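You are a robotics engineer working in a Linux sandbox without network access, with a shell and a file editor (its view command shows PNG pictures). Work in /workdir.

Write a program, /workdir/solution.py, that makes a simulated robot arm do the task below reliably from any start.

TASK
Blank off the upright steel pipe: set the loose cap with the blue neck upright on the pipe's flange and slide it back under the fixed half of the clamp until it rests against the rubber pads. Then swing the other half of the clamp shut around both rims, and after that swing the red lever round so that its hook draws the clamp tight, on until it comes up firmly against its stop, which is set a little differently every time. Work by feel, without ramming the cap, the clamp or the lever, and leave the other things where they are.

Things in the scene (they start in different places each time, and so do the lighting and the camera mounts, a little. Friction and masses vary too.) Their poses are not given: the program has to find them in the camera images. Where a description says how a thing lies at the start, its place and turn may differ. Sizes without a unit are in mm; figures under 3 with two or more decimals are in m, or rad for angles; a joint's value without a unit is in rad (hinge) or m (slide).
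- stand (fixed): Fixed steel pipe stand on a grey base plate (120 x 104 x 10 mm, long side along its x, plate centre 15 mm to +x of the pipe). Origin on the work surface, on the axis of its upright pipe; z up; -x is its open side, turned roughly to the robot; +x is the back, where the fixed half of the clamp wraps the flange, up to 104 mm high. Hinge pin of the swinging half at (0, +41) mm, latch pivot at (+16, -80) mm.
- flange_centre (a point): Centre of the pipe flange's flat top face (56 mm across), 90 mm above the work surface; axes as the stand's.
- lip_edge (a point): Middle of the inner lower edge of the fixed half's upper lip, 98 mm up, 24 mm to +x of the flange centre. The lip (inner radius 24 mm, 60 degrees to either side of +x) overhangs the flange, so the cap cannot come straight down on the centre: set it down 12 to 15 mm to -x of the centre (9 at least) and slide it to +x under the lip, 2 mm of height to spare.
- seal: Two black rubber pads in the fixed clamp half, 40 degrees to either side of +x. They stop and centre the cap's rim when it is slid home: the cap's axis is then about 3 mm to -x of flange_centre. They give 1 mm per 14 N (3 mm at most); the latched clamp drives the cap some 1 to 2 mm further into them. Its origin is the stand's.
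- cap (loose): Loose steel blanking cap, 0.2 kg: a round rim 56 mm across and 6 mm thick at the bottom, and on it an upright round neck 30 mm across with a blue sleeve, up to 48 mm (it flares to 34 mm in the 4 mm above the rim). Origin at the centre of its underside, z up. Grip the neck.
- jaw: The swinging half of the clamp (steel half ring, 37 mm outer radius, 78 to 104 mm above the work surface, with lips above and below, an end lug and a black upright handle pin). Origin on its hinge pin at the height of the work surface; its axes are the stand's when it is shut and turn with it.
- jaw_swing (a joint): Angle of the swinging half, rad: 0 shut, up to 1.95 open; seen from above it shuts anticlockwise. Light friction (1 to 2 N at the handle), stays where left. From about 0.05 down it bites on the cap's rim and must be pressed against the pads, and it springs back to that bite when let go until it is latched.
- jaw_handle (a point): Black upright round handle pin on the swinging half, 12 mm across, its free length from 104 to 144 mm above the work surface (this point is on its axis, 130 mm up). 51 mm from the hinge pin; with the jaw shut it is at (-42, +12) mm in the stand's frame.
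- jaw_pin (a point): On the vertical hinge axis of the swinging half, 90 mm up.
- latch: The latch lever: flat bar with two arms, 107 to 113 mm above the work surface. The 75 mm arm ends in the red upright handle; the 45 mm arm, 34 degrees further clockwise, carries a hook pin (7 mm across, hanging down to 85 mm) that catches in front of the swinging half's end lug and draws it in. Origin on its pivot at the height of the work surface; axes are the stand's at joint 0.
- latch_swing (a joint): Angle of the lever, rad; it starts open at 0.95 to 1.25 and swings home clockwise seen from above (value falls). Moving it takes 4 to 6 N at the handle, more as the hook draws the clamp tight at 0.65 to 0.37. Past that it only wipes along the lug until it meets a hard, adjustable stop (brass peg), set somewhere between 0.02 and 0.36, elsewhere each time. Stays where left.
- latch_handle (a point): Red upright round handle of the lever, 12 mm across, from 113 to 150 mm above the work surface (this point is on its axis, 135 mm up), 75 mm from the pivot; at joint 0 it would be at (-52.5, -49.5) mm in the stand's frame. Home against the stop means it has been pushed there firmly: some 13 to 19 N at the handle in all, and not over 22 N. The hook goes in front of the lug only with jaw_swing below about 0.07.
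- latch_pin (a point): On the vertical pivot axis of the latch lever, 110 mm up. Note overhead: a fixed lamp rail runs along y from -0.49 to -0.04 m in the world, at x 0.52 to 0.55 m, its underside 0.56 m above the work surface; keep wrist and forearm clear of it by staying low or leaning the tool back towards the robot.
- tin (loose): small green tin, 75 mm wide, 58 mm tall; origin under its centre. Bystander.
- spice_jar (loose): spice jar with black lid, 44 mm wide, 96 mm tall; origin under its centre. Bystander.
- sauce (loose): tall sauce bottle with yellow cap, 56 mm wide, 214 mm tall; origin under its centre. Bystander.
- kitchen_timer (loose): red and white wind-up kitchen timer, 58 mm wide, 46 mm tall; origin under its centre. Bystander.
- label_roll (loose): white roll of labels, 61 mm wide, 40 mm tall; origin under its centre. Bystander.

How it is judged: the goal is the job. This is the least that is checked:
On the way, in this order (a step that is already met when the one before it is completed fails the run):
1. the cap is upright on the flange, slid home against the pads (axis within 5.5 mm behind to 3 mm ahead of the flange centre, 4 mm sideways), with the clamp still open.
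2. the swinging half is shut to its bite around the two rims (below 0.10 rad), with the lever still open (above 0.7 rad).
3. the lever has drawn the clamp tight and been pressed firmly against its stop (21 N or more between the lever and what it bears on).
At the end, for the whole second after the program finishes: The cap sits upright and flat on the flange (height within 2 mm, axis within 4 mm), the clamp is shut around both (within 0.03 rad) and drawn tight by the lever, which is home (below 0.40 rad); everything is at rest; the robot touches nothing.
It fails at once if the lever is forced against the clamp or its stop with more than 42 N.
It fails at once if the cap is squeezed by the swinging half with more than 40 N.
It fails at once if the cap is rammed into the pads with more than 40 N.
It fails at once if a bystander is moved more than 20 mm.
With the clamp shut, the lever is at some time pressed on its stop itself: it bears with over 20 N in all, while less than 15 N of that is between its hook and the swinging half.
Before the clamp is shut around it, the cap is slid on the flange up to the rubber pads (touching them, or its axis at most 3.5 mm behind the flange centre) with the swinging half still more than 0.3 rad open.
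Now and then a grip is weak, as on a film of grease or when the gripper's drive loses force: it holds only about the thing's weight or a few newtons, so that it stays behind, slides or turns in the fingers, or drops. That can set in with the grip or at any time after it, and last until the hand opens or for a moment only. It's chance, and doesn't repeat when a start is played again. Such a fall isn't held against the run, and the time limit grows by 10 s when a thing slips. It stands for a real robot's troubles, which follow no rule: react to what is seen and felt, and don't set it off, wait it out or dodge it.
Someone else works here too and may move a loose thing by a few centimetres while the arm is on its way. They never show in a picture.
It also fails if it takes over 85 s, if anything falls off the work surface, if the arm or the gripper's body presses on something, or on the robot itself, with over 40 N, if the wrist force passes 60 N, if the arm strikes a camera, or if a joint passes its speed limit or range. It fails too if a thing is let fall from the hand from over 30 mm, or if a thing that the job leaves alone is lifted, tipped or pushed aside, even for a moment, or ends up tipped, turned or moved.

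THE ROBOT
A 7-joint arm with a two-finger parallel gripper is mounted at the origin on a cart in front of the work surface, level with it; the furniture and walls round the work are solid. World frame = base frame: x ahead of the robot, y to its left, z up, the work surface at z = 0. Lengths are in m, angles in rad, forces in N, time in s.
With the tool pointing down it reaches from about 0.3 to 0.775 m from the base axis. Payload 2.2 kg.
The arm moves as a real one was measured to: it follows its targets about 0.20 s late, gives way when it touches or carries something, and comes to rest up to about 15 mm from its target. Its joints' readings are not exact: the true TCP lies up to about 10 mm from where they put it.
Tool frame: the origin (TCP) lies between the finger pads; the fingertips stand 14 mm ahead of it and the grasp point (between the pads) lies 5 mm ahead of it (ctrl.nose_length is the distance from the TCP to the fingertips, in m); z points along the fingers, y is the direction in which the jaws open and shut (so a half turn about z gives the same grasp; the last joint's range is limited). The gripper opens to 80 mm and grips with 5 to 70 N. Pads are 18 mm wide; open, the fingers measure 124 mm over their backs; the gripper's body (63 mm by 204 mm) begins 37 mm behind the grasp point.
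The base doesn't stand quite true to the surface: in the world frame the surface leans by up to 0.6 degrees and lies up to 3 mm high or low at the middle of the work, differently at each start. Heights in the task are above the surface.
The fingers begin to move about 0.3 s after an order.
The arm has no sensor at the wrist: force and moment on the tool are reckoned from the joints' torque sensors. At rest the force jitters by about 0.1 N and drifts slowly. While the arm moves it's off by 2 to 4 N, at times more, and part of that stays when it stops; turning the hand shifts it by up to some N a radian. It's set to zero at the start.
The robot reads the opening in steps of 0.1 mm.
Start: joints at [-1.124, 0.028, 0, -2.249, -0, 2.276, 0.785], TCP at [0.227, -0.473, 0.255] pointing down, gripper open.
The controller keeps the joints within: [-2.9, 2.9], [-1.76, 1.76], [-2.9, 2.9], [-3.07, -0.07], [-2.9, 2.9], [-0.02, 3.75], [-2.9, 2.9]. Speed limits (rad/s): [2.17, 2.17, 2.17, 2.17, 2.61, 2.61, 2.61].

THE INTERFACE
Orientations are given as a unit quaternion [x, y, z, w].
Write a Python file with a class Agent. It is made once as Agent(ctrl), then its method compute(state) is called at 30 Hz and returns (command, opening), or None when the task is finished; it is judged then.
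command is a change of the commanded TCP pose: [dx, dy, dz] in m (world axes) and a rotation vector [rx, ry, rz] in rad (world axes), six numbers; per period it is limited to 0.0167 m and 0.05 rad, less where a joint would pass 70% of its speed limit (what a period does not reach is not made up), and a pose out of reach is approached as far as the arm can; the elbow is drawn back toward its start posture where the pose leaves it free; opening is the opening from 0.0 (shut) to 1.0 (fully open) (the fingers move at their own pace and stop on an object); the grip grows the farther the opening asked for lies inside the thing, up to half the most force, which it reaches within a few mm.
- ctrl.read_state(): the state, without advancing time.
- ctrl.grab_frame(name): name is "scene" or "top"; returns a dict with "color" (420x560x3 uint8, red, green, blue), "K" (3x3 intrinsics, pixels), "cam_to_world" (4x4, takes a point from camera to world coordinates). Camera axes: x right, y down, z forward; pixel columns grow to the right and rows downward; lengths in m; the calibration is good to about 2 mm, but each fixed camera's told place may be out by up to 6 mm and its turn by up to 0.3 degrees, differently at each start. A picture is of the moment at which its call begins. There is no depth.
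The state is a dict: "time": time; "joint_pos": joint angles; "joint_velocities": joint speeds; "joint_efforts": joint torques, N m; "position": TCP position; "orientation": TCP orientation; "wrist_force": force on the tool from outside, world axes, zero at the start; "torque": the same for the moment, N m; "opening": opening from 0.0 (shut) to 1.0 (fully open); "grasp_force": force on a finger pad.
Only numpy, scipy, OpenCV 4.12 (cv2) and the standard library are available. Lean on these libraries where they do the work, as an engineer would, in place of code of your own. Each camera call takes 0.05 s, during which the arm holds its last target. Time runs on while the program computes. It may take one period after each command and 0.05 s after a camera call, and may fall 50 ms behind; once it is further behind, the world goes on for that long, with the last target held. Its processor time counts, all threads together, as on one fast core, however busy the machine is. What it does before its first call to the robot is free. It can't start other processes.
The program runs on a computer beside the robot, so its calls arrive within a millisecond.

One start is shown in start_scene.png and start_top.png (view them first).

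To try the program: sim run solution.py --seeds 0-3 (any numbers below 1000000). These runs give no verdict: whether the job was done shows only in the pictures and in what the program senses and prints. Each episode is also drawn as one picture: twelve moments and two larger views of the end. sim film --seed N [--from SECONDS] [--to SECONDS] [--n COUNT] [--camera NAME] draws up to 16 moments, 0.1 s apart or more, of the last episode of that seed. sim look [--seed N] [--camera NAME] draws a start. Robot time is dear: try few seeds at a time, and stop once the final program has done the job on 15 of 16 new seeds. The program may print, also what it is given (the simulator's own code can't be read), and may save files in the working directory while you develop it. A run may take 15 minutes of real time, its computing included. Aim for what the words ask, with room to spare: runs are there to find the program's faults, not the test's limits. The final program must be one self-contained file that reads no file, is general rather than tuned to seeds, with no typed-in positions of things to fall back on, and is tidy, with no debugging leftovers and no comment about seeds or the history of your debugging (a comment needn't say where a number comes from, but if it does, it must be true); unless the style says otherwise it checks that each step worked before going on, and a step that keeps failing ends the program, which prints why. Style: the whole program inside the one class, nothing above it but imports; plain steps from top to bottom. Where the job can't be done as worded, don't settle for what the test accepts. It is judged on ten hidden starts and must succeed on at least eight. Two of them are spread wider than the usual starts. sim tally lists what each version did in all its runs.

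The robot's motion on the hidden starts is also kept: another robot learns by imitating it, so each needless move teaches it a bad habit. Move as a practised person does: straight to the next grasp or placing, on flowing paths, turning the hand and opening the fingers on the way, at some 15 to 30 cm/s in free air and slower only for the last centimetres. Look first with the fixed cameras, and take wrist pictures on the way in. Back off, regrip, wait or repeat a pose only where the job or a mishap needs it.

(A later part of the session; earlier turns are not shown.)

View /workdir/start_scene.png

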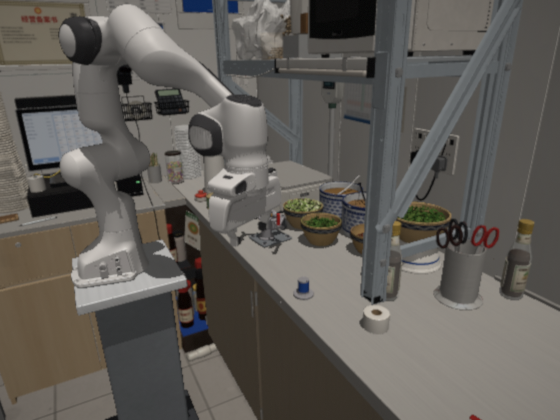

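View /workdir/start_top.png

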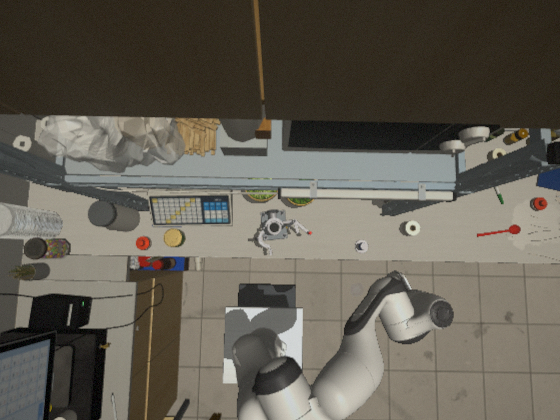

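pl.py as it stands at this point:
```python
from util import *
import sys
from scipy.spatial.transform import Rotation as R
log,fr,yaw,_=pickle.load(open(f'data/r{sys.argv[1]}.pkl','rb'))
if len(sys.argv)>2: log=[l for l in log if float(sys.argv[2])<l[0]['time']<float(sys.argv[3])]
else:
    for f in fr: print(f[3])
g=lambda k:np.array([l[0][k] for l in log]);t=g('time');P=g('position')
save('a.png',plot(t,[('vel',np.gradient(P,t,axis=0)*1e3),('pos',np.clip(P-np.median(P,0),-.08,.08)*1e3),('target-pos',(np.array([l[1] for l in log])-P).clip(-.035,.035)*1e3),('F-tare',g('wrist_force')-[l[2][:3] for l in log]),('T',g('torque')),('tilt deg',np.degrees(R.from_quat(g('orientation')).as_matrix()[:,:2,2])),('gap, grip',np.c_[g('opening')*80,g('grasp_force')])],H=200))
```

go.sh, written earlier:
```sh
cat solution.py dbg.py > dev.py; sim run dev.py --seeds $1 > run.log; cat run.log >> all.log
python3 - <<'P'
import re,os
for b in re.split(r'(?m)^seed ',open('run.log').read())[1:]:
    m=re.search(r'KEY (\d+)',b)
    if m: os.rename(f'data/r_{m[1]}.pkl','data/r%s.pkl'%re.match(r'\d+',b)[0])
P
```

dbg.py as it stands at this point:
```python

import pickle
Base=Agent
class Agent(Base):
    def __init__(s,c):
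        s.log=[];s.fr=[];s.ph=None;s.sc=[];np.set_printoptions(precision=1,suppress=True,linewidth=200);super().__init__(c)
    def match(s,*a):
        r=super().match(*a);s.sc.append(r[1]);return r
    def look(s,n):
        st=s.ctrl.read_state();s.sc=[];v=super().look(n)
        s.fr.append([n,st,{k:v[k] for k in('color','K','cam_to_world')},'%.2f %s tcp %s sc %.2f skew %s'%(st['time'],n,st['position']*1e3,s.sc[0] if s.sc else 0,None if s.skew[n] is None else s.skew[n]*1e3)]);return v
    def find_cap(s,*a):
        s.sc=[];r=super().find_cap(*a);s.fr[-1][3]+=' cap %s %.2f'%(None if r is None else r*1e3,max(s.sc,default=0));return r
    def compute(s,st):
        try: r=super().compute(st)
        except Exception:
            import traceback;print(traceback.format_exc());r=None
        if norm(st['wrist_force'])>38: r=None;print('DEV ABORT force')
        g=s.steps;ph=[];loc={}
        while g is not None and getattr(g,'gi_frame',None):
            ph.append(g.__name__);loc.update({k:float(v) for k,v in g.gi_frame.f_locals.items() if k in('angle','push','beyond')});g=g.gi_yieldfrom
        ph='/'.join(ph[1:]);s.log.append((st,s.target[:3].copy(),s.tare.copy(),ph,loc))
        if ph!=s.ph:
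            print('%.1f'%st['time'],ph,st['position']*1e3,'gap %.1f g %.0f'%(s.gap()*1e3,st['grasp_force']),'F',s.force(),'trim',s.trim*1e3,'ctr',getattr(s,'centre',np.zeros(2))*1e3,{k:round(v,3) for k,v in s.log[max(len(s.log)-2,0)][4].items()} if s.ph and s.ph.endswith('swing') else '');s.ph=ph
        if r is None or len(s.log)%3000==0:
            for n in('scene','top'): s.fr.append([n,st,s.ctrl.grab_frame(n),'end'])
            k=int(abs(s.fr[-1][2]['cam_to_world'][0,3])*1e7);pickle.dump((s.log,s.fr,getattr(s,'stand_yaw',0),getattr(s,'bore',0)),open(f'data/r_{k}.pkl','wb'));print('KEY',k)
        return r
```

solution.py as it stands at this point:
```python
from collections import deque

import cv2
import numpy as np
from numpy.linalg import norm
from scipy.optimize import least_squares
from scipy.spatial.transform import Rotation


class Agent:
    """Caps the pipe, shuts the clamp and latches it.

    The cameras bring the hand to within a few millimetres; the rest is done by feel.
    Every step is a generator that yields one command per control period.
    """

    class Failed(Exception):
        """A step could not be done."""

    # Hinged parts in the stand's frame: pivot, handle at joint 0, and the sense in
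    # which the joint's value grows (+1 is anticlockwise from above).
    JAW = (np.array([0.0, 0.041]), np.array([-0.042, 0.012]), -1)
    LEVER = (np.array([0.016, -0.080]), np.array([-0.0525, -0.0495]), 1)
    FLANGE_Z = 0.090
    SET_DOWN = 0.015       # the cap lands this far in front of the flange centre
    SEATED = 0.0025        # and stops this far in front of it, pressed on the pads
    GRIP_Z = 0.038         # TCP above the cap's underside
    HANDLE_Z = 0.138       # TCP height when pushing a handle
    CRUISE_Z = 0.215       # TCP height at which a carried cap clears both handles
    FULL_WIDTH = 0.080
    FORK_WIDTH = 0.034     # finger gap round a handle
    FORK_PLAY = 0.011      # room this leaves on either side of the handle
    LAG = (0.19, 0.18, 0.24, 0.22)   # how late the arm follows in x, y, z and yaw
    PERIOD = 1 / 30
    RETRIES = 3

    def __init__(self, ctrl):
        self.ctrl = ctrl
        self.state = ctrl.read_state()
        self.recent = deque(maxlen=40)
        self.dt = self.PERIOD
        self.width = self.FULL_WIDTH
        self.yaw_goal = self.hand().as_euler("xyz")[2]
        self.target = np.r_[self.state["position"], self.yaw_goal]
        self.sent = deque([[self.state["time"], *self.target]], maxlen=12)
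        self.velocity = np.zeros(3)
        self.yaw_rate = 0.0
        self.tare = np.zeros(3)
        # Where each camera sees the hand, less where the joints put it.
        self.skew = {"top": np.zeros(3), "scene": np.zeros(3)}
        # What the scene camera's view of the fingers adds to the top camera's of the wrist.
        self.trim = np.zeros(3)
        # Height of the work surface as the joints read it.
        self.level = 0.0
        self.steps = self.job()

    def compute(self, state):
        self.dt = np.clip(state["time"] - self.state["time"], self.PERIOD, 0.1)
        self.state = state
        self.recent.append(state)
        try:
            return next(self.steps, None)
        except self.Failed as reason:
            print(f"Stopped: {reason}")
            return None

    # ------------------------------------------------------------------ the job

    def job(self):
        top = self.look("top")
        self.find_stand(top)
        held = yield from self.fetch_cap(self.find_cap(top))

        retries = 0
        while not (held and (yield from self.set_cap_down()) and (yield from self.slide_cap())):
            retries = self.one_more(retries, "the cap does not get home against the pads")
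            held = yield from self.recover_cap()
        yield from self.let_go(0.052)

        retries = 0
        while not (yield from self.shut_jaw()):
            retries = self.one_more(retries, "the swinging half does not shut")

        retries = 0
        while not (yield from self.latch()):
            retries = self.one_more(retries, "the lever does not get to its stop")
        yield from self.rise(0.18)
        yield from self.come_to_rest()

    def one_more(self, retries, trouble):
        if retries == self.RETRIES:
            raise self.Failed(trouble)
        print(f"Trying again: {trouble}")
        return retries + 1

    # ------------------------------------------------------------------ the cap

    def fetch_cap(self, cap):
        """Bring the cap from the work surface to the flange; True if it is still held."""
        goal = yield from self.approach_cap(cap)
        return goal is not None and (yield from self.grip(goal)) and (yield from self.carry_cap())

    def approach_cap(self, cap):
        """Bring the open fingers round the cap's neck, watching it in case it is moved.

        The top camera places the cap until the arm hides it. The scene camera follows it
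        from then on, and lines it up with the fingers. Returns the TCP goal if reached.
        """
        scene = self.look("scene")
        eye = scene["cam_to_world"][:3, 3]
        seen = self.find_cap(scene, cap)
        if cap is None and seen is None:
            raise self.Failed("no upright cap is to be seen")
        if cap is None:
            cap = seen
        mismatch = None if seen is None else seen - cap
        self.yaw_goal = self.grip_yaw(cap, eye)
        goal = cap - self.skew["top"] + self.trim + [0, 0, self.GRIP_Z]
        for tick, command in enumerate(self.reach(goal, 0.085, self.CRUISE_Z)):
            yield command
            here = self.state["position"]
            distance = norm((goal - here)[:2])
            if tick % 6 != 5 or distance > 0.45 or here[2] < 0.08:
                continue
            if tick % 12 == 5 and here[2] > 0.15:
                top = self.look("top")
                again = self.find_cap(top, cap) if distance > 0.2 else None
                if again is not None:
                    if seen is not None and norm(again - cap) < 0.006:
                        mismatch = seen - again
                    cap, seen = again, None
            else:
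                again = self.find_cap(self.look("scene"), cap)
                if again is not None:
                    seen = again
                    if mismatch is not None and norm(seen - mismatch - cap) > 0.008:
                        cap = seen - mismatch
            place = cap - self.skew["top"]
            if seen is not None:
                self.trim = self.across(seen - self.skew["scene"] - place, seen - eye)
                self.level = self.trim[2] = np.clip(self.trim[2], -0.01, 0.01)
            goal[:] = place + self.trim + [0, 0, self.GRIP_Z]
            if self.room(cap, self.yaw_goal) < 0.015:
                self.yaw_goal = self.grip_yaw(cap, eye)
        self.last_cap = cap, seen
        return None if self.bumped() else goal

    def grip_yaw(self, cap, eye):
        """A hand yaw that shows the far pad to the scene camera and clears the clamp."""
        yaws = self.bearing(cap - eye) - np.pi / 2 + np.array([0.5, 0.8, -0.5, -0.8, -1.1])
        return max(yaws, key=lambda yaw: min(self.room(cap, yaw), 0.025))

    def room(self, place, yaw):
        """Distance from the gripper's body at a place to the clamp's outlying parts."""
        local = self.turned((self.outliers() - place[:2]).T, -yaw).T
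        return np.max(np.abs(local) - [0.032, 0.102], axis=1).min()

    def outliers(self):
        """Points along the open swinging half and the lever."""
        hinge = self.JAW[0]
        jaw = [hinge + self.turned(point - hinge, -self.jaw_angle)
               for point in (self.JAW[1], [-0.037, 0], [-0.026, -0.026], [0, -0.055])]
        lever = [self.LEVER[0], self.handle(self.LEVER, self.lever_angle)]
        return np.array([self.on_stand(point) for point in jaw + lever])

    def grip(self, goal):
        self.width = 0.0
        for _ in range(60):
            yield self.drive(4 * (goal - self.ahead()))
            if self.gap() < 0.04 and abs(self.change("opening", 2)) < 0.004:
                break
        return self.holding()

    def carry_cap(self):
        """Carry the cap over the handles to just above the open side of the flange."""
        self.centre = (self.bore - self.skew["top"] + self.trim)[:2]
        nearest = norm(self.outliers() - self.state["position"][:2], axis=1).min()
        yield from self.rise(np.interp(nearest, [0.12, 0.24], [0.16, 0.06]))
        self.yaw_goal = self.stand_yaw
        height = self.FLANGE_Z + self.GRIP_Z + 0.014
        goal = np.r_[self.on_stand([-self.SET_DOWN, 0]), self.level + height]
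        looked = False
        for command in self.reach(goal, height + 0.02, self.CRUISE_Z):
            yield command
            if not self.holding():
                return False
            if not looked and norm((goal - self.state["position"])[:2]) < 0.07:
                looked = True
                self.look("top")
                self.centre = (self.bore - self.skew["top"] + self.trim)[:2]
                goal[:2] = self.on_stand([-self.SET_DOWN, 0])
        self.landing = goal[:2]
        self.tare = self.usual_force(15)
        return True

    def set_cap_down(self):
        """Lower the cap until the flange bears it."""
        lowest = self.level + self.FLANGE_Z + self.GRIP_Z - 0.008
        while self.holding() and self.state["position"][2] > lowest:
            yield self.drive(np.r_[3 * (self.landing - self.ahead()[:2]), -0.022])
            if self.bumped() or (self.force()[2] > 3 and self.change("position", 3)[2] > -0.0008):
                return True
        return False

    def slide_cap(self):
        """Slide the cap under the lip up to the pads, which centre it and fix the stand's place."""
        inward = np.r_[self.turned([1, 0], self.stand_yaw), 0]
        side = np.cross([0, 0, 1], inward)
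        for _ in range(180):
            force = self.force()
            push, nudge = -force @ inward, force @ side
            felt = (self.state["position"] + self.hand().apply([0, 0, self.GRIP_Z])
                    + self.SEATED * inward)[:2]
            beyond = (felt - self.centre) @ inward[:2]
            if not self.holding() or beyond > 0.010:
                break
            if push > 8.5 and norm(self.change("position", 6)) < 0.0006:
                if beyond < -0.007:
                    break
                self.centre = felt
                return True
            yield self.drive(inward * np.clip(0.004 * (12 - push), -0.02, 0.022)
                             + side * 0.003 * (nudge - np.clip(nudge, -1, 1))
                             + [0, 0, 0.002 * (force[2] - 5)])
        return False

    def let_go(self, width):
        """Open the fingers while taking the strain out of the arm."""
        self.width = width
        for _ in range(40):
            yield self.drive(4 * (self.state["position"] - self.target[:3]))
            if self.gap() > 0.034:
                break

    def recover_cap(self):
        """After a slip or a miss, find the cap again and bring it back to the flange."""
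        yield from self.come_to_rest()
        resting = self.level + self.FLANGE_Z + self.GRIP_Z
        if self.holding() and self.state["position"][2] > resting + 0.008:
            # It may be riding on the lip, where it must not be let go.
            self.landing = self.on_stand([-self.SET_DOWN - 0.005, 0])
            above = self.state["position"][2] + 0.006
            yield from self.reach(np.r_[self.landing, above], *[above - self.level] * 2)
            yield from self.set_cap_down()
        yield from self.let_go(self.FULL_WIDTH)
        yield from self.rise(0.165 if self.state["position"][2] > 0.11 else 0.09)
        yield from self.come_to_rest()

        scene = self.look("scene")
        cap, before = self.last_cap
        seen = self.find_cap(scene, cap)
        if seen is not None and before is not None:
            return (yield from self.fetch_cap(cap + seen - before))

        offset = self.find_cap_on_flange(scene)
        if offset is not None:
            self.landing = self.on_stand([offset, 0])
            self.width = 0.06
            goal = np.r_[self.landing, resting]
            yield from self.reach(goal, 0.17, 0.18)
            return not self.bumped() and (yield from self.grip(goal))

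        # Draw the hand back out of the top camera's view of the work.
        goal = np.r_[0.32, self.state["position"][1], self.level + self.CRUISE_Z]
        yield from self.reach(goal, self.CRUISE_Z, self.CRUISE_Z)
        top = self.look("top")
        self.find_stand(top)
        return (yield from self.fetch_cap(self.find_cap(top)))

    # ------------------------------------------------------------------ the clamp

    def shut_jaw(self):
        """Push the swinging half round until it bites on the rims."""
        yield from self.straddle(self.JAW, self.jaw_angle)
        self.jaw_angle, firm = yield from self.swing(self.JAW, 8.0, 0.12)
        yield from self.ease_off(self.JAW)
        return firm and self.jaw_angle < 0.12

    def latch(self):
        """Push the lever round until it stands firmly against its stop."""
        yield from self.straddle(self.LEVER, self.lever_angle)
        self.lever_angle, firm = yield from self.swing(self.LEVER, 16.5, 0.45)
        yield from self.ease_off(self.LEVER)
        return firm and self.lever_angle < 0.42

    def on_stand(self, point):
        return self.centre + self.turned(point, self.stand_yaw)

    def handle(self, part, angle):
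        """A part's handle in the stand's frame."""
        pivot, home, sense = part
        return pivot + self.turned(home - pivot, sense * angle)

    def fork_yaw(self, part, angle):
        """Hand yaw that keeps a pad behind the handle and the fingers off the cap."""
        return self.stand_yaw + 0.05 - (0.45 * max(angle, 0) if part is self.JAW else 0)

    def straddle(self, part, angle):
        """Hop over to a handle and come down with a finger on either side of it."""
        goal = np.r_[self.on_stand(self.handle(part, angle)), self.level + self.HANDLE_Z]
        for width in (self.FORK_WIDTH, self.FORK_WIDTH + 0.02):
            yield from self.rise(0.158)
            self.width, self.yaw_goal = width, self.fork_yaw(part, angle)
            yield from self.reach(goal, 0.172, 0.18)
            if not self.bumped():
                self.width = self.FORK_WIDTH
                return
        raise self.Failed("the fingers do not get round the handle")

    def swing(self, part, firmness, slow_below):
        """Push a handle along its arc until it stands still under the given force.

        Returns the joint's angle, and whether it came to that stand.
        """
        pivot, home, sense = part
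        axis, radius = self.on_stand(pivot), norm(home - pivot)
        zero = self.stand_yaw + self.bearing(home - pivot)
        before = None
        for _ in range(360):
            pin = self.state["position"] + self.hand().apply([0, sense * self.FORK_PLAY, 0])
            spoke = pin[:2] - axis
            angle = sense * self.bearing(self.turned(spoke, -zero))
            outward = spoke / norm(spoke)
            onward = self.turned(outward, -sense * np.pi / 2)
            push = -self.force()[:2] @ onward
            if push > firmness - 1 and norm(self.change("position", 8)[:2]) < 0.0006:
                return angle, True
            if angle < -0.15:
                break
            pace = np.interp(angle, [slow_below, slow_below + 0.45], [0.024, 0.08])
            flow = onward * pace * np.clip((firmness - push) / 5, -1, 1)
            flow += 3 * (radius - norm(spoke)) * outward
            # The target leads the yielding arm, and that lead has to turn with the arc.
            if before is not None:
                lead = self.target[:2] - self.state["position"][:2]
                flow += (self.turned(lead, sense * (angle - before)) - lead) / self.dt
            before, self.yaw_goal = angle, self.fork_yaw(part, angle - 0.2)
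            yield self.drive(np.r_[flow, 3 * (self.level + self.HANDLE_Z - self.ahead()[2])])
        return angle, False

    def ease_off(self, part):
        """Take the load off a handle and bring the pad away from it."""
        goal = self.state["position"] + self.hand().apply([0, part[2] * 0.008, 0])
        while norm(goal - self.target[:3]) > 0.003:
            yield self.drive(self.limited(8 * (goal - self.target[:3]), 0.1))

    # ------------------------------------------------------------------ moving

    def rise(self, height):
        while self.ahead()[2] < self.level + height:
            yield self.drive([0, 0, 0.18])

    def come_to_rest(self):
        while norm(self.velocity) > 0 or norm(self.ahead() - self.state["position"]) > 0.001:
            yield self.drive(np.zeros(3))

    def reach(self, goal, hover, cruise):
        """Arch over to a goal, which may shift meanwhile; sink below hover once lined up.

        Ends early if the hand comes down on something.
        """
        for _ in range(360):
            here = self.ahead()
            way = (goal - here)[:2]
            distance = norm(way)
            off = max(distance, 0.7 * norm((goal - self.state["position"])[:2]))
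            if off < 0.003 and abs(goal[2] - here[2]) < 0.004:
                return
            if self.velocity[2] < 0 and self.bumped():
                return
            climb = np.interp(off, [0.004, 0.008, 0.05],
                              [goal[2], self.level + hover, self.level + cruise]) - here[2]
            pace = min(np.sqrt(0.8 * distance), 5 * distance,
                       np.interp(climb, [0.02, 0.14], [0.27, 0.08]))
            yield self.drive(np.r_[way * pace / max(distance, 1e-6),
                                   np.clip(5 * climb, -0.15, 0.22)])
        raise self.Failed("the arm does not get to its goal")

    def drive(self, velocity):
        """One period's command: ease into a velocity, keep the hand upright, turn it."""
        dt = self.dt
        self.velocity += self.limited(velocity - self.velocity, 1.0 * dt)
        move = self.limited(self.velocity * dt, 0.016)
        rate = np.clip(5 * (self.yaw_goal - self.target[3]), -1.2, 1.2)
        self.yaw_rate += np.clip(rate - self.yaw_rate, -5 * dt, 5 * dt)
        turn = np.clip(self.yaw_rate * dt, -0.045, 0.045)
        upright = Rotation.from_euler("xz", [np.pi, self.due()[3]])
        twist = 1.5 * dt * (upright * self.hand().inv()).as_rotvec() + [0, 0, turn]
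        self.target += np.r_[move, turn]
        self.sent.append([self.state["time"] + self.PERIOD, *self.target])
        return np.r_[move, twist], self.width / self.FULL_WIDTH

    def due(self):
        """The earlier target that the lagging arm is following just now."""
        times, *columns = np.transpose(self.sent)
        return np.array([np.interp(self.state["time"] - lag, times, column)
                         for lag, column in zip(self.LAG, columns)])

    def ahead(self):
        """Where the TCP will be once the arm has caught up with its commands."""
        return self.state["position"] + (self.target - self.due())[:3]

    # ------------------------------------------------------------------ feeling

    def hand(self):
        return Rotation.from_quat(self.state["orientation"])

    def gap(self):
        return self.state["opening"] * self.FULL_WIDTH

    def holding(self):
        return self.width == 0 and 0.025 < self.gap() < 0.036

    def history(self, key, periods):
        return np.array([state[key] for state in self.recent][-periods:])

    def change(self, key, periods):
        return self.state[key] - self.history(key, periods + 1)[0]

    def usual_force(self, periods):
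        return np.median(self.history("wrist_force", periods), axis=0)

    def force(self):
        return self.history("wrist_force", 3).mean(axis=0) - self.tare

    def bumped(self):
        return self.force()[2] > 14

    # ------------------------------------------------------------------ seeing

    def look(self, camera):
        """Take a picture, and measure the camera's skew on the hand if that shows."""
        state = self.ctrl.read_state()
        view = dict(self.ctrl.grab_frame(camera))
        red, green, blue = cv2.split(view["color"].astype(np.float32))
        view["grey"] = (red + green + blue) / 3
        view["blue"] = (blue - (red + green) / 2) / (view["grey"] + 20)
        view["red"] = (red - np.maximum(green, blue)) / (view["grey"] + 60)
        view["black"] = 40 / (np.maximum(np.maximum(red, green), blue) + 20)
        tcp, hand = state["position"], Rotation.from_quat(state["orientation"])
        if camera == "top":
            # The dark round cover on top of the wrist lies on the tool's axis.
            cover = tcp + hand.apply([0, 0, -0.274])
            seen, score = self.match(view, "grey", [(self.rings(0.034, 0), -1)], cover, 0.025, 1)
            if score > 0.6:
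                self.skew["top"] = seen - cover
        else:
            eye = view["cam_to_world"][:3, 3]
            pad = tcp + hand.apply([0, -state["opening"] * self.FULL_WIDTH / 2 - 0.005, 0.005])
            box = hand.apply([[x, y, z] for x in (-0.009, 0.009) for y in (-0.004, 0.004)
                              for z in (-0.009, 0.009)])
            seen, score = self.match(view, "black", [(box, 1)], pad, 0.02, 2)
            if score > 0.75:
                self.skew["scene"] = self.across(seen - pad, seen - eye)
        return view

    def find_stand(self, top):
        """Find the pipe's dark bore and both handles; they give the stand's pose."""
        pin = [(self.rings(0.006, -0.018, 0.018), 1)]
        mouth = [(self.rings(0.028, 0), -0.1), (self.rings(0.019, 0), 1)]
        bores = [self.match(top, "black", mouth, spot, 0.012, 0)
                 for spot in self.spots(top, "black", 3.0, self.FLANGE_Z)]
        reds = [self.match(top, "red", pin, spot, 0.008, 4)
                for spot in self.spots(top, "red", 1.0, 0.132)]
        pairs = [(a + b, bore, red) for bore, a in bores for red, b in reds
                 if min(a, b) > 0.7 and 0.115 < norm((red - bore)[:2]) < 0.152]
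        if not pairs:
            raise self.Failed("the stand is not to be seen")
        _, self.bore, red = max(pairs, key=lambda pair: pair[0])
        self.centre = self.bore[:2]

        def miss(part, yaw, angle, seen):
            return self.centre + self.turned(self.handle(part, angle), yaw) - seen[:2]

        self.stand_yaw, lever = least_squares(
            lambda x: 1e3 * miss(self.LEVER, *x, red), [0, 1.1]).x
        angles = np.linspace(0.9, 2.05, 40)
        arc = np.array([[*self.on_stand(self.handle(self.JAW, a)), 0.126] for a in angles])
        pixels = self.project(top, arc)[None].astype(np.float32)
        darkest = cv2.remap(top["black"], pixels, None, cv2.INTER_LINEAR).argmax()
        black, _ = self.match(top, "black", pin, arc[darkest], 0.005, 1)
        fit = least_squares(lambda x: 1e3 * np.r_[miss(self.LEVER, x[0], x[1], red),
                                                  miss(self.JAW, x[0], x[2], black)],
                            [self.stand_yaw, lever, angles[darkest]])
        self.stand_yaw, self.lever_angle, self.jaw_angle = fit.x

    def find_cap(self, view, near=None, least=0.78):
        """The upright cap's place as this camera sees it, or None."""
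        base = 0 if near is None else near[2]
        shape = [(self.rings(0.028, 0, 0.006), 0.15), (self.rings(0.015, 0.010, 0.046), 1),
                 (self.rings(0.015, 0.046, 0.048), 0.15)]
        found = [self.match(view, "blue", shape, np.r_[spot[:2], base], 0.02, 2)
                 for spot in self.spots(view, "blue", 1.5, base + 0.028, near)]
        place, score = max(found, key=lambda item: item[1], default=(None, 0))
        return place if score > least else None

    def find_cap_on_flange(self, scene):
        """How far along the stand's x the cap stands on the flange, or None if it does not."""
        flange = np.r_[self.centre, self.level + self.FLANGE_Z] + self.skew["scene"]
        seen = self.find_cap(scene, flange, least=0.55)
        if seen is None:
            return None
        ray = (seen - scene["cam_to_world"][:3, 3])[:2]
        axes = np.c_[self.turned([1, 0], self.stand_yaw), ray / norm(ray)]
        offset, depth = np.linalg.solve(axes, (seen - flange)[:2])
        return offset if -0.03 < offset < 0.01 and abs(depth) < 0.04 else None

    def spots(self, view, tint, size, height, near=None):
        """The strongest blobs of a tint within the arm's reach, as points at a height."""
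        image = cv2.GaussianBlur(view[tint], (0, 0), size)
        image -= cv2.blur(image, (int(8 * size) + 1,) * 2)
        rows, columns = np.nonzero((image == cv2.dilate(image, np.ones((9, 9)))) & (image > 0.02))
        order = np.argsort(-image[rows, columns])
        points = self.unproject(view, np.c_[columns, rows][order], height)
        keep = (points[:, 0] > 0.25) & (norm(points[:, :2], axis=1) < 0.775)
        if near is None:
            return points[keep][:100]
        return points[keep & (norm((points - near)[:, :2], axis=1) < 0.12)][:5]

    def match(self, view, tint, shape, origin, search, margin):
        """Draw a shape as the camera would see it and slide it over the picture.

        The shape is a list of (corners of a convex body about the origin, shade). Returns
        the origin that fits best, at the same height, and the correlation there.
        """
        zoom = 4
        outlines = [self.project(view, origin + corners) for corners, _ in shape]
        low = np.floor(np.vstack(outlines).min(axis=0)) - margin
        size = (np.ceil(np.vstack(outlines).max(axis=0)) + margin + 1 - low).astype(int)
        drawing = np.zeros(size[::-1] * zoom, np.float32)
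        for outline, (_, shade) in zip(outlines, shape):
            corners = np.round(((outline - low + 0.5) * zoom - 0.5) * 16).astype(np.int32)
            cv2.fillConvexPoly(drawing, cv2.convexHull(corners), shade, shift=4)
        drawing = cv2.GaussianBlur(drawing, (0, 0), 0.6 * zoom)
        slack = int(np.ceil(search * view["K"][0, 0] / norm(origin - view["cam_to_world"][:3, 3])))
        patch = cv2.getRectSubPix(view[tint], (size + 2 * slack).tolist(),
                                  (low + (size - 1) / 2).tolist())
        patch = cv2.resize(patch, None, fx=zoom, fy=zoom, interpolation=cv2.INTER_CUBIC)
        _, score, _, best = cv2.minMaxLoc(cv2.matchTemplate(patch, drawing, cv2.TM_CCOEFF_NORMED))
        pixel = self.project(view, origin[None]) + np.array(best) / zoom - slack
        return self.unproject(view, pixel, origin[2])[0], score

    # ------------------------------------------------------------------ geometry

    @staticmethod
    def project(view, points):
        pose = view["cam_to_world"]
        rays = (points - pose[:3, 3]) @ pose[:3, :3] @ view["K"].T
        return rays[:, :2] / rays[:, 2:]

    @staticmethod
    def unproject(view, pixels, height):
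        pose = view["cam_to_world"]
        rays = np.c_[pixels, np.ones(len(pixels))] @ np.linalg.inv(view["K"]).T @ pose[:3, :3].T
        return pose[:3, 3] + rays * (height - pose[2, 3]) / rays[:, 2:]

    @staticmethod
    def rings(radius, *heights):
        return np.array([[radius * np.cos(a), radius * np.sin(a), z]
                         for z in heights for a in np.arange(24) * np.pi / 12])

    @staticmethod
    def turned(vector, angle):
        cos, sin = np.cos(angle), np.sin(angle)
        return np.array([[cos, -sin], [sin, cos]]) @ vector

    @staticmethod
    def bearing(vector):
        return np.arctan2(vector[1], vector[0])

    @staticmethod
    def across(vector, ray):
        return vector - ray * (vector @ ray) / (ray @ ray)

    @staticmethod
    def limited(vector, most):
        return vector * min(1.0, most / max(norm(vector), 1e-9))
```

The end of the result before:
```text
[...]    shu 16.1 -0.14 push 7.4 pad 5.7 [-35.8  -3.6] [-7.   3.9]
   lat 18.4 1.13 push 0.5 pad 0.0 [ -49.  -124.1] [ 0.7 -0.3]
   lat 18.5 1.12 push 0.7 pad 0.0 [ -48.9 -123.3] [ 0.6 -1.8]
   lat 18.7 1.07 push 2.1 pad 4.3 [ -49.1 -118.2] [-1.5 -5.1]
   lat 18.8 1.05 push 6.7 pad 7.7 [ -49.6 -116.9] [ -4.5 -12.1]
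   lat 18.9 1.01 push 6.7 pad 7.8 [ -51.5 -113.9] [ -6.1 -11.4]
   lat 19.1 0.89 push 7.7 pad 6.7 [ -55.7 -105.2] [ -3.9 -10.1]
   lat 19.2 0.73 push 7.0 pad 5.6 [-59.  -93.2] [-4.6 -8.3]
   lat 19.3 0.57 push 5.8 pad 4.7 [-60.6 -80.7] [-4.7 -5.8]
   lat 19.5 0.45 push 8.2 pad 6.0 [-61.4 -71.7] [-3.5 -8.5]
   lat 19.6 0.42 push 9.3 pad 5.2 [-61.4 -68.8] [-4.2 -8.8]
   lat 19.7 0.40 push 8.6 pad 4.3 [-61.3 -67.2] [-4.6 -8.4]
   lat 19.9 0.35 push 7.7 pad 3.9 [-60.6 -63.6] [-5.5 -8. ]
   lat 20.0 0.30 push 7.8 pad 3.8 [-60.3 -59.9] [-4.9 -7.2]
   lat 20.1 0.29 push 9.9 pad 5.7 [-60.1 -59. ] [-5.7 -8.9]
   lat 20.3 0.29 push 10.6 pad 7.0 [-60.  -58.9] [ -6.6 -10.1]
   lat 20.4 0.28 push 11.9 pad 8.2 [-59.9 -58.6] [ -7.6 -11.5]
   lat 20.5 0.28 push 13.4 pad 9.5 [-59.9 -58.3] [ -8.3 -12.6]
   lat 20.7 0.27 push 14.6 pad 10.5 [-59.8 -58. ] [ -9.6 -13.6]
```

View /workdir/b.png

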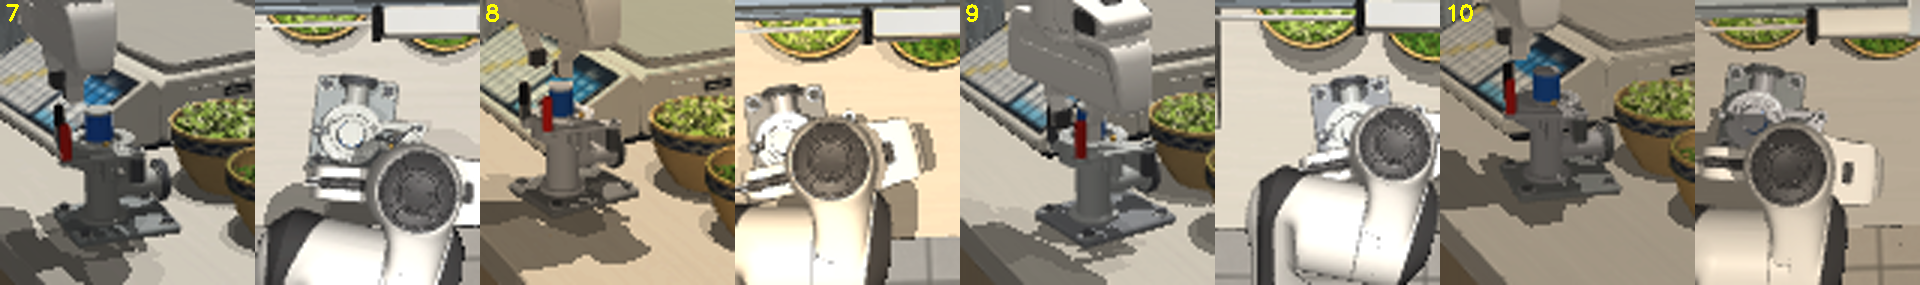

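```bash
cd /workdir; cat > edlib.py <<'E'
import re
class S:
    def __init__(s): s.t=open('solution.py').read()
    def rep(s,a,b):
        assert s.t.count(a)==1,(s.t.count(a),a);s.t=s.t.replace(a,b)
    def fn(s,name,body):
        a=s.t.index(f'    def {name}(');m=re.search(r'\n    (def |# ---|@static)',s.t[a:]);s.t=s.t[:a]+body.strip('\n')+'\n'+s.t[a+m.start():]
    def save(s): open('solution.py','w').write(s.t)
E
cat > ed.py <<'E'
from edlib import S
s=S()
s.fn('carry_cap','''
    def carry_cap(self):
        """Carry the cap over the handles to just above the open side of the flange."""
        self.centre = (self.bore - self.skew["top"] + self.trim)[:2]
        nearest = norm(self.outliers() - self.state["position"][:2], axis=1).min()
        yield from self.rise(np.interp(nearest, [0.12, 0.24], [0.16, 0.06]))
        self.yaw_goal = self.stand_yaw
        height = self.FLANGE_Z + self.GRIP_Z + 0.010
        goal = np.r_[self.on_stand([-self.SET_DOWN, 0]), self.level + height]
        looks = [(0.11, "top"), (0.05, "scene")]
        for command in self.reach(goal, height + 0.022, self.CRUISE_Z):
            yield command
            if not self.holding():
                return False
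            if looks and norm((goal - self.state["position"])[:2]) < looks[0][0]:
                self.place_stand(looks.pop(0)[1])
                goal[:2] = self.on_stand([-self.SET_DOWN, 0])
        self.landing = goal[:2]
        self.tare = self.usual_force(15)
        return True
''')
s.fn('slide_cap','''
    def slide_cap(self):
        """Slide the cap under the lip until it rests against both pads.

        Rubber holds the rim wherever it first touches, so once there the cap is leant
        to either side, which lets it slip into the middle.
        """
        inward = np.r_[self.turned([1, 0], self.stand_yaw), 0]
        side = np.cross([0, 0, 1], inward)
        stops = []
        for lean, least_periods in ((0, 0), (0.013, 14), (-0.013, 20)):
            for period in range(120):
                force = self.force()
                push = -force @ inward
                beyond, aside = self.turned(self.state["position"][:2] - self.centre,
                                            -self.stand_yaw) + [self.SEATED, 0]
                if not self.holding() or beyond > 0.010:
                    return False
                if period >= least_periods and push > 6.5 and self.stalled(4):
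                    break
                lead = (self.target[:3] - self.state["position"]) @ side
                yield self.drive(inward * np.clip(0.005 * (9 - push), -0.02, 0.028)
                                 + side * (np.clip(7 * (lean - lead), -0.07, 0.07) if lean else 0)
                                 + [0, 0, 0.002 * (force[2] - 5)])
            else:
                return False
            stops.append(aside)
        if beyond < -0.006:
            return False
        self.centre = self.on_stand(np.mean(stops[1:]) * self.unseen / self.unseen[1])
        return True
''')
s.rep('''    def find_cap(self''','''    def place_stand(self, camera):
        """Refine where the stand is as the joints read it, with the hand close by."""
        view = self.look(camera)
        if camera == "top":
            self.centre = (self.bore - self.skew["top"] + self.trim)[:2]
            return
        red = np.r_[self.on_stand(self.handle(self.LEVER, self.lever_angle)), self.level + 0.132]
        pin = [(self.rings(0.006, -0.018, 0.018), 1)]
        seen, score = self.match(view, "red", pin, red + self.skew["scene"], 0.015, 3)
        ray = (red - view["cam_to_world"][:3, 3])[:2]
        if score > 0.7:
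            self.centre = self.centre + self.across((seen - self.skew["scene"] - red)[:2], ray)
            self.unseen = self.turned(ray, -self.stand_yaw)

    def find_cap(self''')
s.rep('''        # Height of the work''','''        # The direction, in the stand's frame, in which its place is left to the touch.
        self.unseen = np.array([0.0, 1.0])
        # Height of the work''')
s.rep('''        else:
            eye = view''','''        elif self.gap() > 0.07:
            eye = view''')
s.fn('fork_yaw','''
    def fork_yaw(self, part, angle):
        """Hand yaw that keeps a pad square behind the handle, as far as the cap allows."""
        angle = max(angle, 0)
        return self.stand_yaw + (0.26 - 0.7 * angle if part is self.JAW else 0.8 * angle - 0.38)
''')
s.fn('swing','''
    def swing(self, part, start, firmness, slow_below):
        """Push a handle along its arc until it stands still under the given force.

        Returns the joint's angle when the handle was last felt, and whether it stood firm.
        """
        pivot, home, sense = part
        axis, radius = self.on_stand(pivot), norm(home - pivot)
        zero = self.stand_yaw + self.bearing(home - pivot)
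        felt, before = start, None
        for _ in range(300):
            pin = self.state["position"] + self.hand().apply([0, sense * self.FORK_PLAY, 0])
            spoke = pin[:2] - axis
            angle = sense * self.bearing(self.turned(spoke, -zero))
            outward = spoke / norm(spoke)
            onward = self.turned(outward, -sense * np.pi / 2)
            # One pad pushing reads as half its load. The rougher wrist force backs it up.
            push = max(2 * self.history("grasp_force", 2).mean(), -self.force()[:2] @ onward - 5)
            if push > 0.5:
                felt = angle
            if push > firmness - 1 and self.stalled(7):
                return felt, True
            if (felt - angle) * radius > 2 * self.FORK_PLAY or angle < -0.2:
                break
            pace = np.interp(angle, [slow_below, slow_below + 0.4], [0.024, 0.07])
            flow = onward * pace * np.clip((firmness - push) / 4, -1, 1)
            speed = norm(self.change("position", 3)[:2]) / (3 * self.PERIOD)
            flow += min(3, 100 * speed) * (radius - norm(spoke)) * outward
            # The target leads the yielding arm, and that lead has to turn with the arc.
            if before is not None:
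                lead = self.target[:2] - self.state["position"][:2]
                flow += (self.turned(lead, sense * (angle - before)) - lead) / self.dt
            before = angle
            self.yaw_goal = self.fork_yaw(part, min(start, angle - 0.35 * speed / radius))
            yield self.drive(np.r_[flow, 3 * (self.level + self.HANDLE_Z - self.ahead()[2])])
        return felt, False
''')
s.rep('self.swing(self.JAW, 8.0, 0.12)','self.swing(self.JAW, self.jaw_angle, 7.0, 0.12)')
s.rep('self.swing(self.LEVER, 16.5, 0.45)','self.swing(self.LEVER, self.lever_angle, 16.3, 0.45)')
s.rep('FORK_PLAY = 0.011 ','FORK_PLAY = 0.0115')
s.rep('''    def usual_force''','''    def stalled(self, periods):
        return norm(self.change("position", periods)[:2]) < 0.003 * periods * self.PERIOD

    def usual_force''')
s.save()
E
python3 ed.py; cat > sm.py <<'E'
import re,pickle,numpy as np,sys
np.set_printoptions(precision=1,suppress=True,linewidth=200)
t=open('run.log').read()
for b in re.split(r'(?m)^seed ',t)[1:]:
    if 'drawn' in b.split('\n')[0]:continue
    L=b.split('\n');print(L[0][:60],L[1].split('):')[-1])
    for l in L:
        if re.search('Trying|Stopped|ABORT|Error|line ',l):print('   !!',l)
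    try: log,fr,yaw,bore=pickle.load(open('data/r%s.pkl'%re.match(r'\d+',b)[0],'rb'))
    except Exception: continue
    o='   '
    sl=[l for l in log if l[3]=='slide_cap']
    for a,n in zip(sl,sl[1:]+[None]):
        if n is None or n[4]['lean']!=a[4]['lean']:o+='(%.1f %.1f z%.1f) '%(a[4]['beyond']*1e3,a[4]['aside']*1e3,(a[0]['position'][2]-sl[0][0]['position'][2])*1e3)
    for ph in('shut_jaw','latch'):
        w=[l for l in log if l[3]==ph+'/swing']
        if w:o+='| %s ang %.3f padmax %.1f F%s '%(ph,w[-1][4]['angle'],max(2*l[0]['grasp_force'] for l in log if l[3].startswith(ph)),w[-1][0]['wrist_force']-w[-1][2])
    print(o,'yaw %.2f'%yaw,'T %.1f'%log[-1][0]['time'])
E
sed -i "s/'push','beyond'/'push','beyond','aside','lean'/" dbg.py; sh go.sh 7-10; python3 sm.py; python3 pl.py 9 0 30
```

View /workdir/a.png

```text
7: ran (23.33 s, 0.12 s of it while the program computed)  {'wrist_N': 15.58, 'joint_speed': 0.59}
   (-1.5 0.1 z0.1) (-1.2 0.4 z0.2) (2.6 -5.5 z0.4) | shut_jaw ang -0.015 padmax 6.9 F[-9.3  6.1  5.1] | latch ang 0.341 padmax 15.6 F[ -3.4 -17.2   0.9]  yaw -0.16 T 21.9
8: ran (21.77 s, 0.13 s of it while the program computed)  {'wrist_N': 16.29, 'joint_speed': 0.57}; upsets: ['cap was moved 16 mm at 1.4 s']
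   (3.9 -0.4 z0.2) (4.6 0.0 z0.4) (6.6 -3.0 z0.5) | shut_jaw ang 0.031 padmax 8.5 F[-9.   3.8  3.4] | latch ang 0.136 padmax 15.9 F[  0.1 -17.3  -2.8]  yaw 0.14 T 20.4
9: ran (22.65 s, 0.1 s of it while the program computed)  {'wrist_N': 16.42, 'joint_speed': 0.58}; upsets: ['cap was moved 22 mm at 1.3 s']
   (2.7 -2.7 z0.1) (3.1 -2.5 z0.3) (3.8 -3.8 z0.5) | shut_jaw ang -0.009 padmax 6.3 F[-8.   3.8  6.7] | latch ang 0.189 padmax 15.7 F[ -2.8 -17.   -1.7]  yaw 0.13 T 21.2
10: ran (23.7 s, 0.08 s of it while the program computed)  {'wrist_N': 17.11, 'joint_speed': 0.59}
   (-0.6 0.9 z0.1) (-0.3 1.1 z0.1) (3.7 -5.9 z0.2) | shut_jaw ang 0.019 padmax 6.4 F[-6.5  4.5 -1.1] | latch ang 0.220 padmax 15.9 F[ -9.4 -15.5   7.2]  yaw -0.18 T 22.3
```

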